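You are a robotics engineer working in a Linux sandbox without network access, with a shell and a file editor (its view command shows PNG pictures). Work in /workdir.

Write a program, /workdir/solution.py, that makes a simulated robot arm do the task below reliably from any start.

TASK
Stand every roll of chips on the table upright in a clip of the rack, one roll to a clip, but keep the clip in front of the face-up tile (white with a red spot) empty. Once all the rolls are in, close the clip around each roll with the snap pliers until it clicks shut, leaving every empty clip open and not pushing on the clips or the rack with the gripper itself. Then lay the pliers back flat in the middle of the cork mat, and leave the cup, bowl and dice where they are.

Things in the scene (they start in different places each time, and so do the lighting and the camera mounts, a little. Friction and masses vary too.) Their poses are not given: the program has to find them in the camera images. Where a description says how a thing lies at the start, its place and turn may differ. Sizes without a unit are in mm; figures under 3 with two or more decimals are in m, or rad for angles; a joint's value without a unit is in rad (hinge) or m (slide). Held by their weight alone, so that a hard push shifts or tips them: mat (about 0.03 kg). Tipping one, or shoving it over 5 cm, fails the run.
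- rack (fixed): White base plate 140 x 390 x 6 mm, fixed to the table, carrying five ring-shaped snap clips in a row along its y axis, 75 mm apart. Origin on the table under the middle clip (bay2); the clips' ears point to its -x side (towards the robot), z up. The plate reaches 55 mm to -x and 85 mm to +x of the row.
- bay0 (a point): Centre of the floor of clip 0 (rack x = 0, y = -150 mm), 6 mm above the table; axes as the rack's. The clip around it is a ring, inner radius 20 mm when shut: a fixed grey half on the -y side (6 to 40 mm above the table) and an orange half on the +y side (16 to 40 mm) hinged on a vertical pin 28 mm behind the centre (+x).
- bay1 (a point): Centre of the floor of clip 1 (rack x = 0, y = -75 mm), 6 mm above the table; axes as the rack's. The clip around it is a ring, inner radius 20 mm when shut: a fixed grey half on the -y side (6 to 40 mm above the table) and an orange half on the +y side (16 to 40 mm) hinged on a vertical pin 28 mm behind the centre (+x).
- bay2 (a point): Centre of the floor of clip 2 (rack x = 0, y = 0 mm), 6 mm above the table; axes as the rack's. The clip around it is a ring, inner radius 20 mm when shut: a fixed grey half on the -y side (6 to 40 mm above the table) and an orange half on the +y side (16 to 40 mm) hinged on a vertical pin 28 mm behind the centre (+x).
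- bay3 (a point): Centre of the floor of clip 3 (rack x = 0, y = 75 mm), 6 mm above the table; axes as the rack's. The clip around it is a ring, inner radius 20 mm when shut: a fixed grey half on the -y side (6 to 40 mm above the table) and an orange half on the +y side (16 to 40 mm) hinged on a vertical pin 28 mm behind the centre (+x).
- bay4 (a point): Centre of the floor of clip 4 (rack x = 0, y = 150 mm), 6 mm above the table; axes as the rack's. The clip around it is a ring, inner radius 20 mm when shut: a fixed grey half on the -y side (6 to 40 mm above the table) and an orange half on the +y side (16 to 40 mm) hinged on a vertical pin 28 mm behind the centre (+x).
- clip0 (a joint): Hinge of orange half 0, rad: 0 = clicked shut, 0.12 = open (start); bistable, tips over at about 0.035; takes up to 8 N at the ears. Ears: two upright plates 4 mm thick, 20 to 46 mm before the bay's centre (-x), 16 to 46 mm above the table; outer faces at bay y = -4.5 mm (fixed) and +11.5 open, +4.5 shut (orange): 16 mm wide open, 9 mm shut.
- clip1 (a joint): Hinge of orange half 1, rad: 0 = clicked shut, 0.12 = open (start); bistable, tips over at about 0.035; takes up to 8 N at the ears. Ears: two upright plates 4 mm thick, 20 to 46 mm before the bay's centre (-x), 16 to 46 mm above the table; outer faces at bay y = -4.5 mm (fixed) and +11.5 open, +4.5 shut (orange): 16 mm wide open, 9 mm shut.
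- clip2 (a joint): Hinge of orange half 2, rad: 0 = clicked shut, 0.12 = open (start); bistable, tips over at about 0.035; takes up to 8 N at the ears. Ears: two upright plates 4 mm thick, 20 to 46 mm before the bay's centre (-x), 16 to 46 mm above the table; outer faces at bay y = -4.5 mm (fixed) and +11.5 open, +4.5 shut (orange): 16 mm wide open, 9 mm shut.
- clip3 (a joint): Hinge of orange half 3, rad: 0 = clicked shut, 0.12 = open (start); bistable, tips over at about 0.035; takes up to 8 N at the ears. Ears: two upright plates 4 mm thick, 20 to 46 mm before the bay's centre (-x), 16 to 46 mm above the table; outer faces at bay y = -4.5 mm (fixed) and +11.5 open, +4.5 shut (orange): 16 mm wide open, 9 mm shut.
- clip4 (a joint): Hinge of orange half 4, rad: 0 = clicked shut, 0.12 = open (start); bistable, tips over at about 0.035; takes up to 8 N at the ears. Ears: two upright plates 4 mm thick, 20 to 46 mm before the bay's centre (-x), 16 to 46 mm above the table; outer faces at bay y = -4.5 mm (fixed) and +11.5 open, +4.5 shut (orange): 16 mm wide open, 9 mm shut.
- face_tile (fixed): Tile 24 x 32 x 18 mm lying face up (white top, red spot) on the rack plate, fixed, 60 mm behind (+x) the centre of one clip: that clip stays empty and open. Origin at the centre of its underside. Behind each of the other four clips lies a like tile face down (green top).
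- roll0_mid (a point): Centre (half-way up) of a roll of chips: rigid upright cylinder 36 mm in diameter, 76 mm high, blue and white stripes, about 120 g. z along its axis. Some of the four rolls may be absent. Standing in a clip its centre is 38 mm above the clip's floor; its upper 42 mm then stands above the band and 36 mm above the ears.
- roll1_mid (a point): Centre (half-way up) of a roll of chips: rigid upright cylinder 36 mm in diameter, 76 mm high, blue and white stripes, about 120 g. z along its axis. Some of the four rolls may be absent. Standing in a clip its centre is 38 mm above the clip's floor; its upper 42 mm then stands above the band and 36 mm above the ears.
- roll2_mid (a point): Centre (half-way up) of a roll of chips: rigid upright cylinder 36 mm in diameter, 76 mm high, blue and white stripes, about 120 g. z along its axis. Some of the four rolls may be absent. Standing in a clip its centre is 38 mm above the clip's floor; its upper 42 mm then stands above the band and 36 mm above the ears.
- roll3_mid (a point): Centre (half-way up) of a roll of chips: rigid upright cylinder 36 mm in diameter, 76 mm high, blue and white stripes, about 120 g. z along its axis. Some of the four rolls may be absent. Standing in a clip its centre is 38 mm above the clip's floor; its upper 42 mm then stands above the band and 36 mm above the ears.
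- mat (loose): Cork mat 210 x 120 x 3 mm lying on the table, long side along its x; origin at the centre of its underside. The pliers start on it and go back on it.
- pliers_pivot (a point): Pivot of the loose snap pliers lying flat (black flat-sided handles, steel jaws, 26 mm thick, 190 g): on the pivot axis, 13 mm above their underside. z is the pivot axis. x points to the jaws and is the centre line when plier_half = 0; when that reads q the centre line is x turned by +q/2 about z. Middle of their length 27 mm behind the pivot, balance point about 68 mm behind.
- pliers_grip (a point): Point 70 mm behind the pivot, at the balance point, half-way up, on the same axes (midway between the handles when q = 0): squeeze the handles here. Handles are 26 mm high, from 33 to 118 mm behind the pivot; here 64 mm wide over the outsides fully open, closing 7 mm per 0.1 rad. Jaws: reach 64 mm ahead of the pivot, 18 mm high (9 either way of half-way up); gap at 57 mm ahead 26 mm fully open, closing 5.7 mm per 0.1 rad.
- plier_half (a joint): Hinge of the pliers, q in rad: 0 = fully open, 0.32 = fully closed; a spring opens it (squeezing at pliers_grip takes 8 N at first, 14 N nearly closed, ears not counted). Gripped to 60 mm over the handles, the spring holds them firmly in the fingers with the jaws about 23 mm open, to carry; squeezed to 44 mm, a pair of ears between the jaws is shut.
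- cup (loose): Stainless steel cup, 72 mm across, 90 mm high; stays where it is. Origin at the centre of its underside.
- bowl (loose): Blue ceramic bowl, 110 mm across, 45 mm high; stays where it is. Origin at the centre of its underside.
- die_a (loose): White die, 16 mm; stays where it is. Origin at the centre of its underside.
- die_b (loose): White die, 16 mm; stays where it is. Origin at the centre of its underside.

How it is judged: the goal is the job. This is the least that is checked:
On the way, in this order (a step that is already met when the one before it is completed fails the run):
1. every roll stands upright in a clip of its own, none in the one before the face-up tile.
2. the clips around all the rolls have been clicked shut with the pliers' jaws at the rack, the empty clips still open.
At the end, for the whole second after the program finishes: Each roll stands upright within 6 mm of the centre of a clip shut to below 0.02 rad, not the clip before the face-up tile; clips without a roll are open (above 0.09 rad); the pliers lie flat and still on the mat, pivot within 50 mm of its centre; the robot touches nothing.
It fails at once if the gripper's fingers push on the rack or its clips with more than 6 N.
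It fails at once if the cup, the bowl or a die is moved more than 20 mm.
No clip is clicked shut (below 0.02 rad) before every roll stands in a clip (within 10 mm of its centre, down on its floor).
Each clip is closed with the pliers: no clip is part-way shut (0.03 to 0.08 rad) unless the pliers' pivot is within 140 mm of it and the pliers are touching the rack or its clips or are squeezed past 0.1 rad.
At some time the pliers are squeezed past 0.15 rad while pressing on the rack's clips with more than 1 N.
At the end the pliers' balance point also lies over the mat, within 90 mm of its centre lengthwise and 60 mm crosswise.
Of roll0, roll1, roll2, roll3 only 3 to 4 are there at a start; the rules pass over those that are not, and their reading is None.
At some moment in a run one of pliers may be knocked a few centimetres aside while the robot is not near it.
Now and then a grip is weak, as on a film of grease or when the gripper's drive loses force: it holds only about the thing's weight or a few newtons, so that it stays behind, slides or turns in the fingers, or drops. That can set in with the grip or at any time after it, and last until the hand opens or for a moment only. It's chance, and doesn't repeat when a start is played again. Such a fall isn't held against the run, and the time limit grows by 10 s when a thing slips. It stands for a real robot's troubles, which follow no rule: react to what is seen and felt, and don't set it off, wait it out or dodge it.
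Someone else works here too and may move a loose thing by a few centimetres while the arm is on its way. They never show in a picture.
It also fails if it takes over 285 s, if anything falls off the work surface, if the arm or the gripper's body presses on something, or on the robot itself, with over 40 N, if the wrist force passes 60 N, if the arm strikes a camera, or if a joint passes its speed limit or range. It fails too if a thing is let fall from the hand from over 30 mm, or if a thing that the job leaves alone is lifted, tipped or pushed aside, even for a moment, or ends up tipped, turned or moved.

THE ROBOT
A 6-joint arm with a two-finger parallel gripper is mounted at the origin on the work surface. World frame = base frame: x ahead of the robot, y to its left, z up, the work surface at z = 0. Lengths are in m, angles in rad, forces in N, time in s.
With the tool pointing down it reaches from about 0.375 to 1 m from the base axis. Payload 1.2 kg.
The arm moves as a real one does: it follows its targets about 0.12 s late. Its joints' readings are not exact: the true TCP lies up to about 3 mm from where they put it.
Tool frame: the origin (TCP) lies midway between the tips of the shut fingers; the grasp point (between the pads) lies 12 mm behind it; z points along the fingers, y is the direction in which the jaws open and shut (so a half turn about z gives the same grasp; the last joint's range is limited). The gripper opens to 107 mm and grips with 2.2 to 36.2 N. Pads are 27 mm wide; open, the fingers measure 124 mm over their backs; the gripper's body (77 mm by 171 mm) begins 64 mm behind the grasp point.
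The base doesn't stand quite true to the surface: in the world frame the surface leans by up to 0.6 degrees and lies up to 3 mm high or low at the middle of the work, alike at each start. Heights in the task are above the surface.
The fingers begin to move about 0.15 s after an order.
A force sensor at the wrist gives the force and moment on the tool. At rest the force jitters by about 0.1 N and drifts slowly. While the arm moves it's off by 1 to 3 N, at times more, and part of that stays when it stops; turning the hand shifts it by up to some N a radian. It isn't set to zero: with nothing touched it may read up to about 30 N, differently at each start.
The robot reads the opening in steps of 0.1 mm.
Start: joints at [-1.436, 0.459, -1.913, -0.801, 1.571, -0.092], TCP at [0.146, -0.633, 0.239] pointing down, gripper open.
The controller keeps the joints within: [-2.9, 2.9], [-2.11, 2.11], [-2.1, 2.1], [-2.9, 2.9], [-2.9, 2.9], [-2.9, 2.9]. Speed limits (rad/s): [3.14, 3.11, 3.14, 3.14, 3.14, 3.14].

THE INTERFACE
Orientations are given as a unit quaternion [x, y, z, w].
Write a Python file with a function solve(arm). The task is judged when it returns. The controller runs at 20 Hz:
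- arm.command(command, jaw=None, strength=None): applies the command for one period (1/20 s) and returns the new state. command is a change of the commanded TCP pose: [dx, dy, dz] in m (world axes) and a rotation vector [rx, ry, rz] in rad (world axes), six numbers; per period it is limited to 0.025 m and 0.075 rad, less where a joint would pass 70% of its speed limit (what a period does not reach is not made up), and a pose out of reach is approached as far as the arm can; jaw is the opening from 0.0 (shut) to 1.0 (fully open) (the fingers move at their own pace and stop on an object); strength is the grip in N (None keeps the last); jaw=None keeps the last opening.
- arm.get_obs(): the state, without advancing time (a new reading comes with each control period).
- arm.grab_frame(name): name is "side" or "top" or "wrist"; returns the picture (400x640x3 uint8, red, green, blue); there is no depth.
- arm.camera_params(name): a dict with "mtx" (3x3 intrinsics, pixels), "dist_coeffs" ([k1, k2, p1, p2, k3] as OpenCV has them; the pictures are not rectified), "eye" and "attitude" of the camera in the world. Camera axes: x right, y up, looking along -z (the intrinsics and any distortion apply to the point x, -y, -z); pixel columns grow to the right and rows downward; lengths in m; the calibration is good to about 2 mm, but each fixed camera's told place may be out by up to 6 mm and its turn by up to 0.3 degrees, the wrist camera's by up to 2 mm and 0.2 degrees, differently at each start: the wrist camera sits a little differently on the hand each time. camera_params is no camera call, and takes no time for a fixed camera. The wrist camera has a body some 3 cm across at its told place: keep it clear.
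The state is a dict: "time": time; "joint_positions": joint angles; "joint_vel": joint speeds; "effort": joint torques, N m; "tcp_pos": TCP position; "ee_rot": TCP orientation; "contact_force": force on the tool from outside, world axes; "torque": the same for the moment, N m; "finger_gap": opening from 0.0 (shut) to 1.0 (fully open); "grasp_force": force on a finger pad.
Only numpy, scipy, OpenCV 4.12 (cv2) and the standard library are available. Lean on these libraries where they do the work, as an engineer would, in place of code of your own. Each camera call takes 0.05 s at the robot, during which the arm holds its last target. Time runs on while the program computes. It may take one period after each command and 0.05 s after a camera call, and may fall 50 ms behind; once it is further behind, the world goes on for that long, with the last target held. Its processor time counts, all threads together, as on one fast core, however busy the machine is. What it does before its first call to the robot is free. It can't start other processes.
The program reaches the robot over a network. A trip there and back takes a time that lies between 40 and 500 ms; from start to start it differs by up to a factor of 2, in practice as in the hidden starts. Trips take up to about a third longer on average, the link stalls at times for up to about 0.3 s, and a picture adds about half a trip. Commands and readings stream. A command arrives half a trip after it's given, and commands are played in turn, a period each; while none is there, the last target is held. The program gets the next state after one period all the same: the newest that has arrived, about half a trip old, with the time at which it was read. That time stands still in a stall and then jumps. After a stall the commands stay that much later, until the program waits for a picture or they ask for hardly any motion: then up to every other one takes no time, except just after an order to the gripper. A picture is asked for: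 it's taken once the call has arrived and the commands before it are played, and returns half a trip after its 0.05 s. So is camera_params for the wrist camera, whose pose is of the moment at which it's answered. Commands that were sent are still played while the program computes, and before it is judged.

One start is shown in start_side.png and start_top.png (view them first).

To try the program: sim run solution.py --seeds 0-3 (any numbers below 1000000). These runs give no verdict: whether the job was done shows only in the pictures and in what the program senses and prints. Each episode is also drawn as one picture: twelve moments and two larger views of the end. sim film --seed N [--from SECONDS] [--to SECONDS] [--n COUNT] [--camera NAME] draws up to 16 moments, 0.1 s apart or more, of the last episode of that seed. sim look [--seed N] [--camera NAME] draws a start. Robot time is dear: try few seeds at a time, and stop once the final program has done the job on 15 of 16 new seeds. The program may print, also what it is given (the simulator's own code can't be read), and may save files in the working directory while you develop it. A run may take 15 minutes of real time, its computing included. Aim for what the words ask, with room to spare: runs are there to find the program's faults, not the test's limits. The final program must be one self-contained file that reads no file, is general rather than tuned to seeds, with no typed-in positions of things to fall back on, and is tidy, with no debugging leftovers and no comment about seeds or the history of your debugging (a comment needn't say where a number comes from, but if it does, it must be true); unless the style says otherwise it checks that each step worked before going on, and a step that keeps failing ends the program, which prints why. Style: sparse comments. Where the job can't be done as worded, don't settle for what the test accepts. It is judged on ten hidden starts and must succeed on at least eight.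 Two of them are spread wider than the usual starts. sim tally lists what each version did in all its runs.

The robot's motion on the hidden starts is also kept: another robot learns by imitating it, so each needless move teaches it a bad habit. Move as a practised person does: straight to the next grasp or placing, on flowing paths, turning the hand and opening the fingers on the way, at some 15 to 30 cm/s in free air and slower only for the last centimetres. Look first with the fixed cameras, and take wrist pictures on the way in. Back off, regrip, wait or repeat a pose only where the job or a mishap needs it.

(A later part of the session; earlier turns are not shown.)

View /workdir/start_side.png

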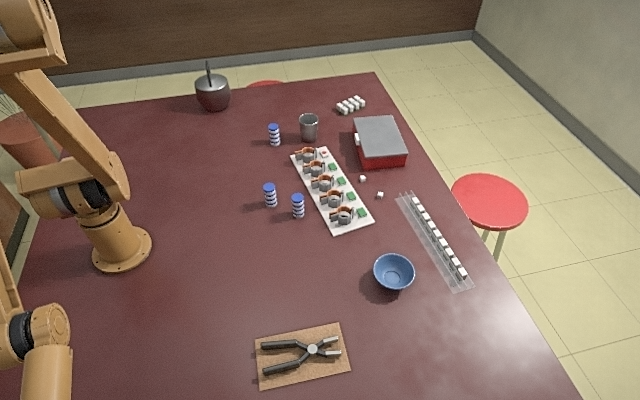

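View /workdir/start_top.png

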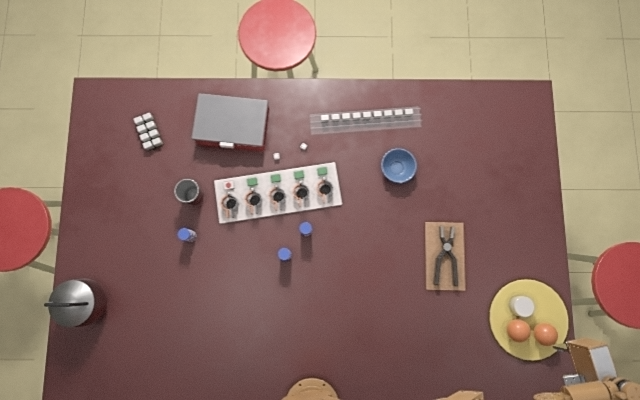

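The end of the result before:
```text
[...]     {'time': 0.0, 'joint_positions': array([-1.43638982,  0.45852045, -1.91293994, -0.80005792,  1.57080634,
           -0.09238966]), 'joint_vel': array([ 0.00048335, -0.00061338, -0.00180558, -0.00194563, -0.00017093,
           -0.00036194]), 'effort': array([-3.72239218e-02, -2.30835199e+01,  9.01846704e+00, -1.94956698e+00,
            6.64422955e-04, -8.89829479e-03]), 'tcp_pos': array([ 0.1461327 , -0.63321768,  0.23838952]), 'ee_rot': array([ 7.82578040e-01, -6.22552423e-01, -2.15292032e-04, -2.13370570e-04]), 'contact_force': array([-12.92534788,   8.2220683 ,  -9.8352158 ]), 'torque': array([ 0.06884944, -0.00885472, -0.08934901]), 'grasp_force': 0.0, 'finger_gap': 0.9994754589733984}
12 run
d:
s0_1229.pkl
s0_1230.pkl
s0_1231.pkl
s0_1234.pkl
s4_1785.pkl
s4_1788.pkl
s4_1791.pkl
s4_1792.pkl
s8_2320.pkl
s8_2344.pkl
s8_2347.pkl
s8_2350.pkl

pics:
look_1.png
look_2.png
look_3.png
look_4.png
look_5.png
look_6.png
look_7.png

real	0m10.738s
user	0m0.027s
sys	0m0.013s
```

```bash
cd /workdir; cat > m.py <<'E'
import pickle,glob,cv2,numpy as np
D=[pickle.load(open(f,'rb')) for f in sorted(glob.glob('d/s*.pkl'))]
for c in('top','side'):
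    im=np.vstack([np.hstack([d[c] for d in D[i:i+3]]) for i in range(0,12,3)])
    cv2.imwrite(f'v_{c}.png',im[...,::-1])
from scipy.spatial.transform import Rotation as R
d=D[0];o=d['obs'];Rt=R.from_quat(o['ee_rot']);p=d['wrist_p']
print(Rt.inv().apply(p['eye']-o['tcp_pos']),(Rt.inv()*R.from_quat(p['attitude'])).as_matrix(),(Rt.inv()*R.from_quat(p['attitude'])).as_quat(),Rt.as_matrix())
E
python3 m.py
```

View /workdir/v_top.png

View /workdir/v_side.png

```text
[ 0.07824174 -0.02148908 -0.1569347 ] [[ 7.89143346e-04  9.60397226e-01  2.78633352e-01]
 [ 9.99999665e-01 -6.96858995e-04 -4.30248691e-04]
 [-2.19041492e-04  2.78633598e-01 -9.60397454e-01]] [0.70033625 0.69980559 0.09938594 0.09961781] [[ 2.24866044e-01 -9.74389684e-01 -7.66123433e-05]
 [-9.74389503e-01 -2.24866049e-01  5.97151020e-04]
 [-5.99085308e-04 -5.96287245e-05 -9.99999819e-01]]
```

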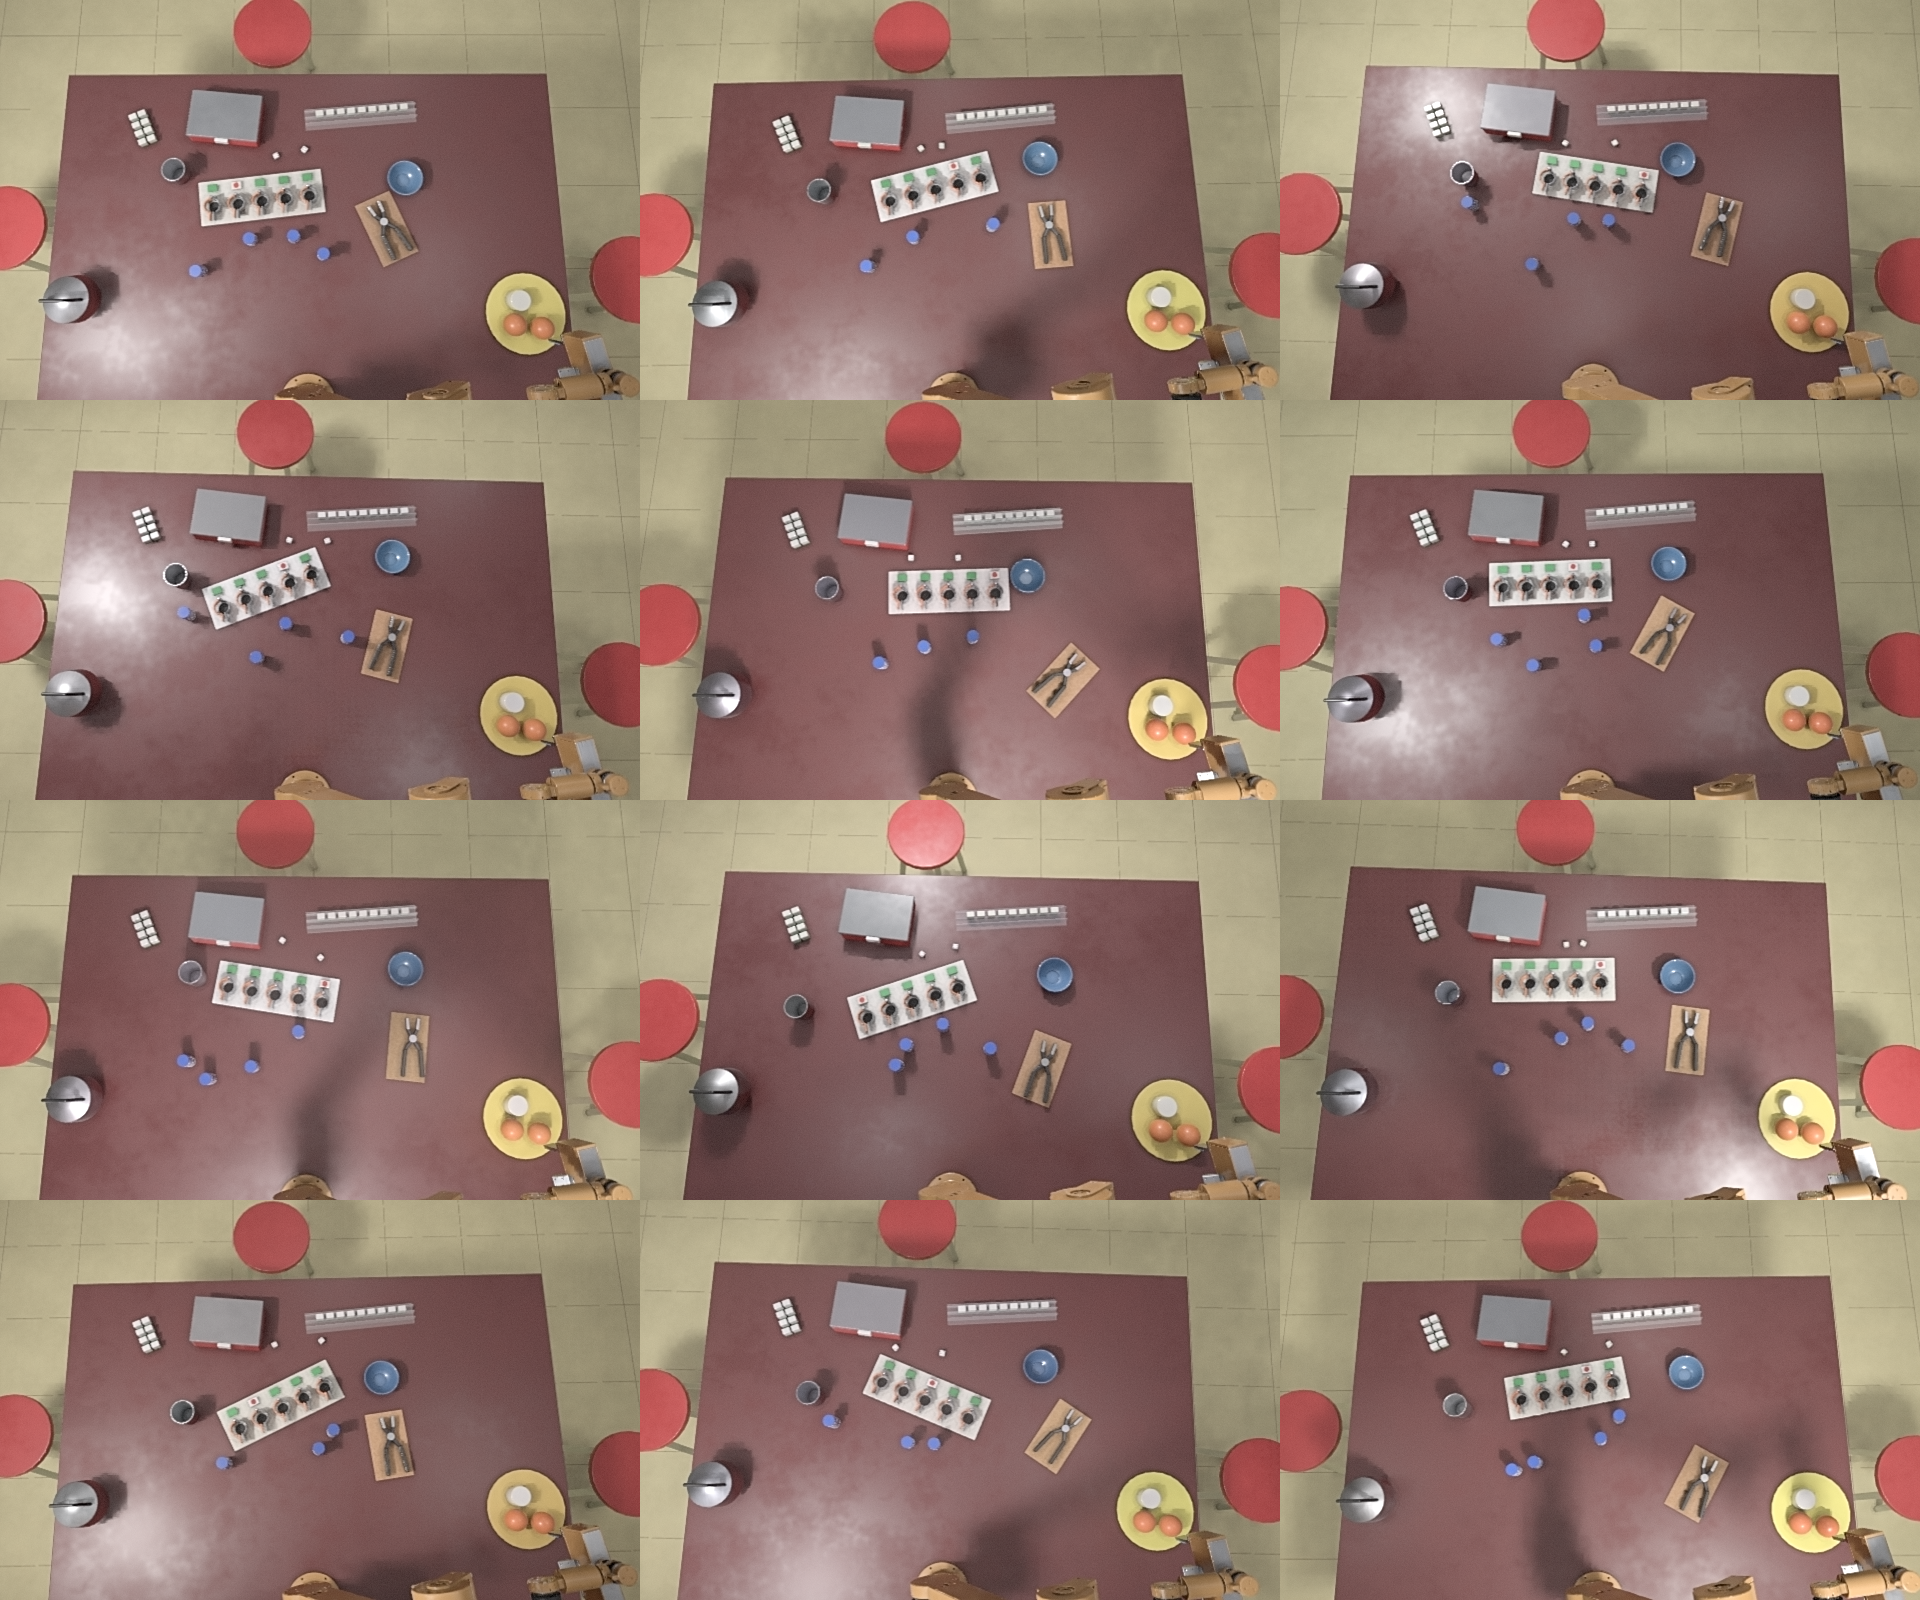

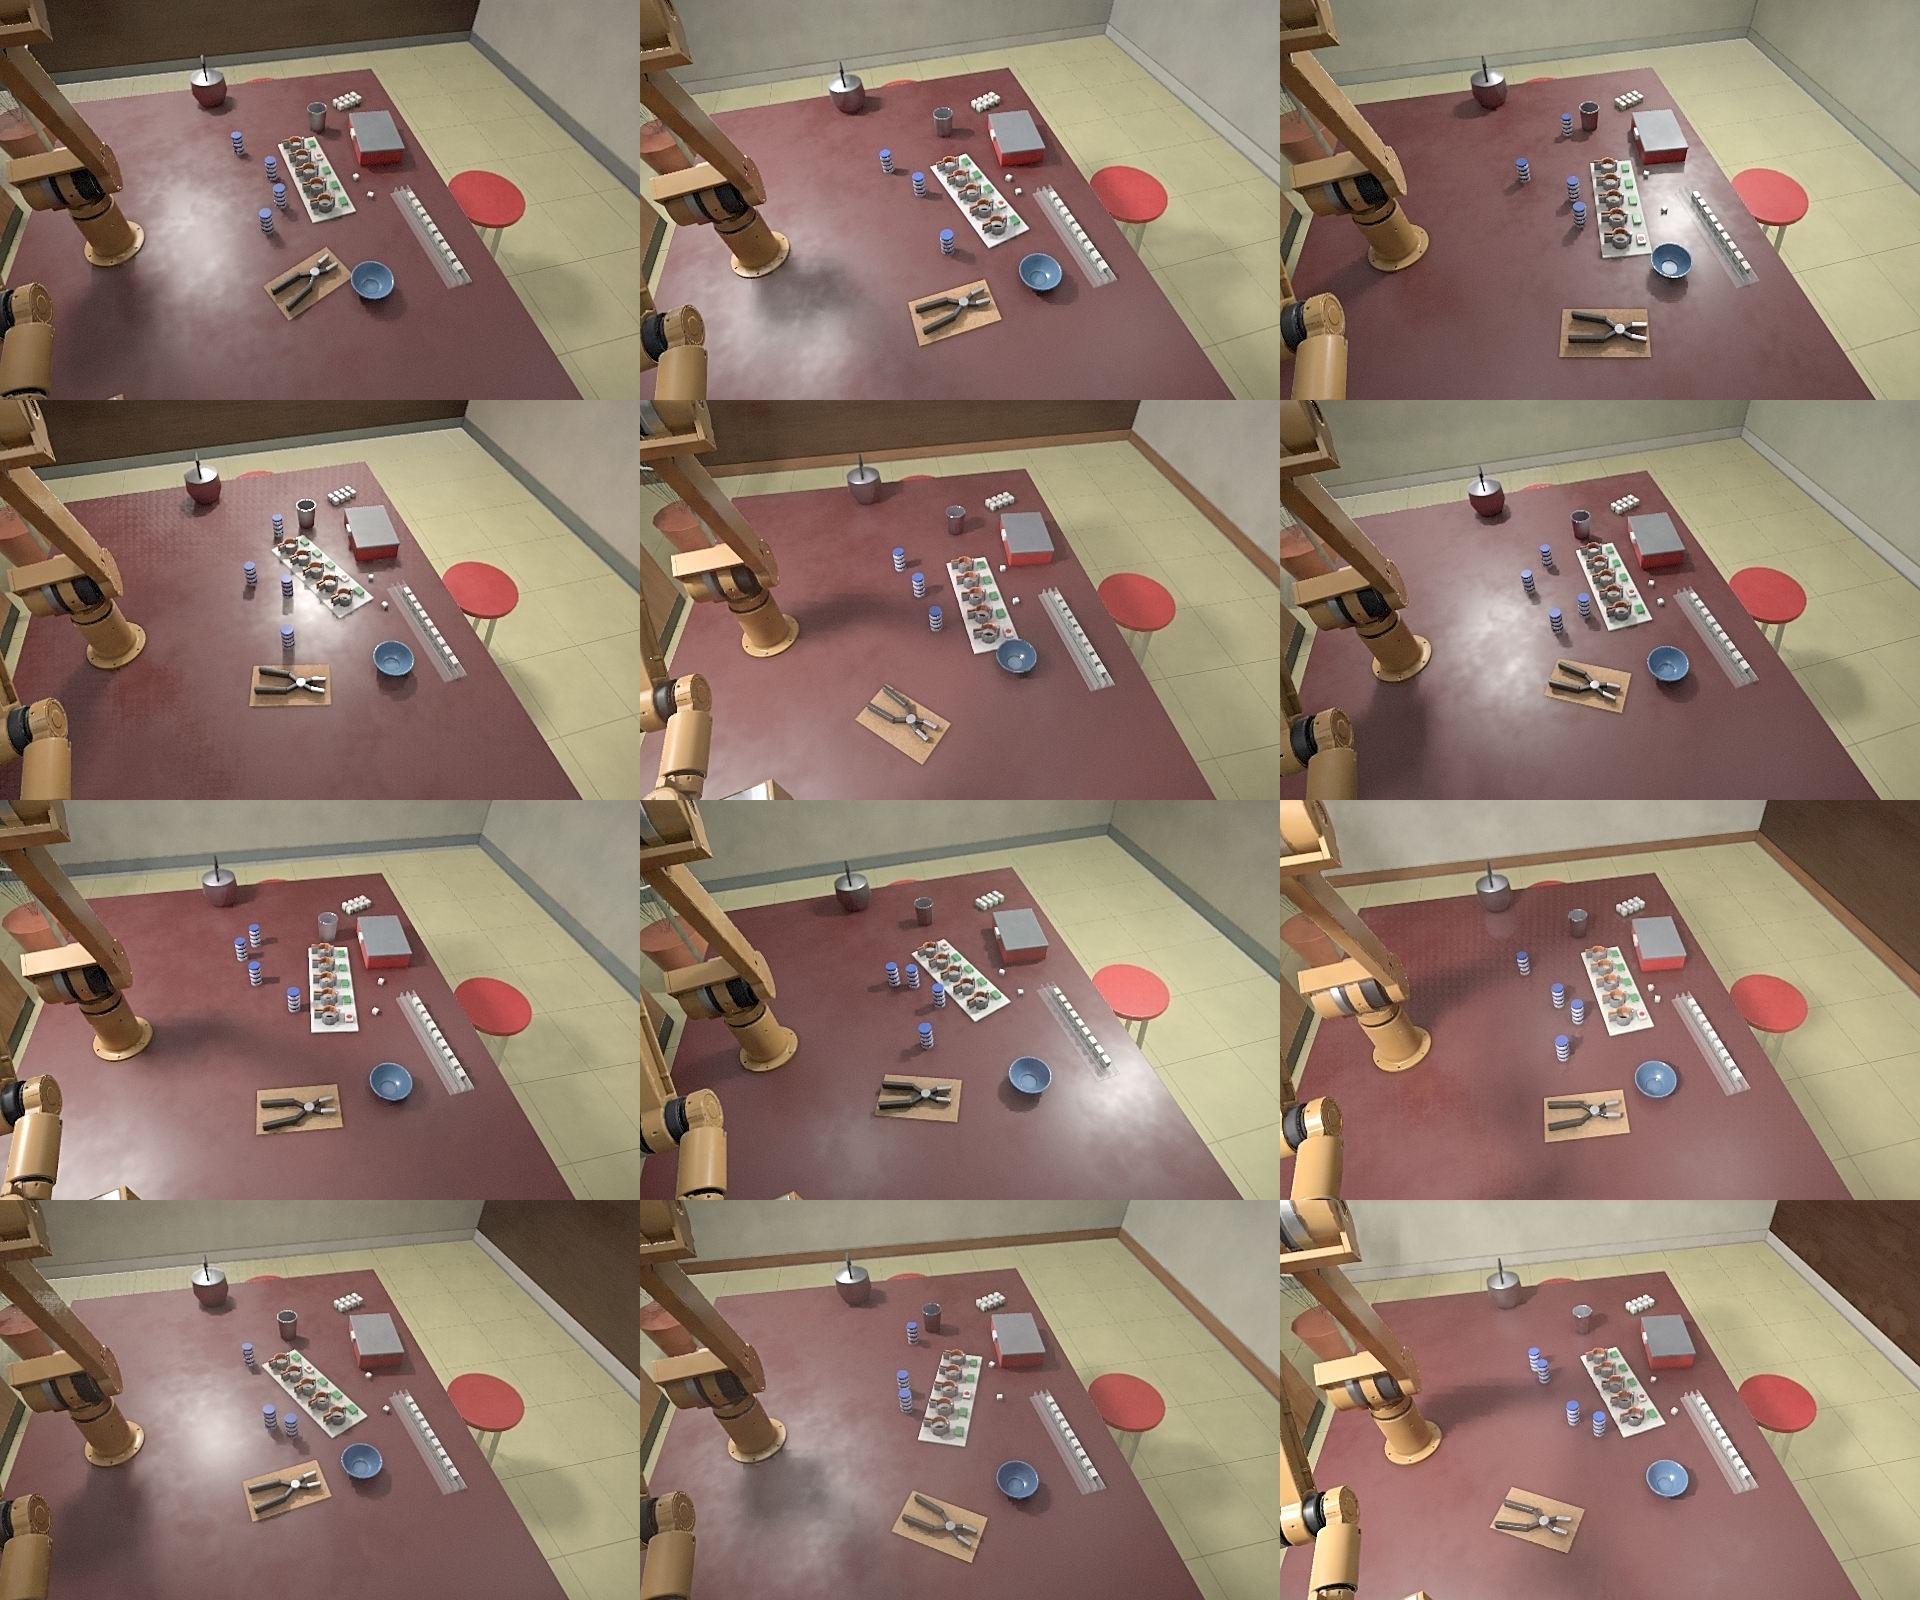

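```bash
cd /workdir; cat > m.py <<'E'
import pickle,glob,cv2,numpy as np
D=[pickle.load(open(f,'rb')) for f in sorted(glob.glob('d/s*.pkl'))]
a=[cv2.resize(D[i]['top'][140:300,150:450],None,fx=3,fy=3,interpolation=cv2.INTER_CUBIC) for i in (0,2,3,9)]
cv2.imwrite('v.png',np.vstack([np.hstack(a[:2]),np.hstack(a[2:])])[...,::-1])
for i,pts in ((0,[(250,238),(195,270),(400,170),(405,180),(261,182),(236,185),(400,240),(390,235),(384,221),(300,208),(300,300),(130,340),(515,324),(500,300)]),):
    h=cv2.cvtColor(D[i]['top'],cv2.COLOR_RGB2HSV)
    for x,y in pts: print((x,y),D[i]['top'][y,x],h[y,x])
E
python3 m.py
```

View /workdir/v.png

```text
(250, 238) [110 134 210] [113 121 210]
(195, 270) [141 159 227] [114  97 227]
(400, 170) [ 97 124 152] [105  92 152]
(405, 180) [125 149 176] [106  74 176]
(261, 182) [121 174 129] [ 65  78 174]
(236, 185) [178 111 107] [  2 102 178]
(400, 240) [131 110  94] [ 13  72 131]
(390, 235) [116  92  73] [ 13  95 116]
(384, 221) [200 198 201] [140   4 201]
(300, 208) [212 204 198] [ 13  17 212]
(300, 300) [137 101 101] [  0  67 137]
(130, 340) [218 204 204] [  0  16 218]
(515, 324) [212 144 111] [ 10 121 212]
(500, 300) [213 199 129] [ 25 101 213]
```

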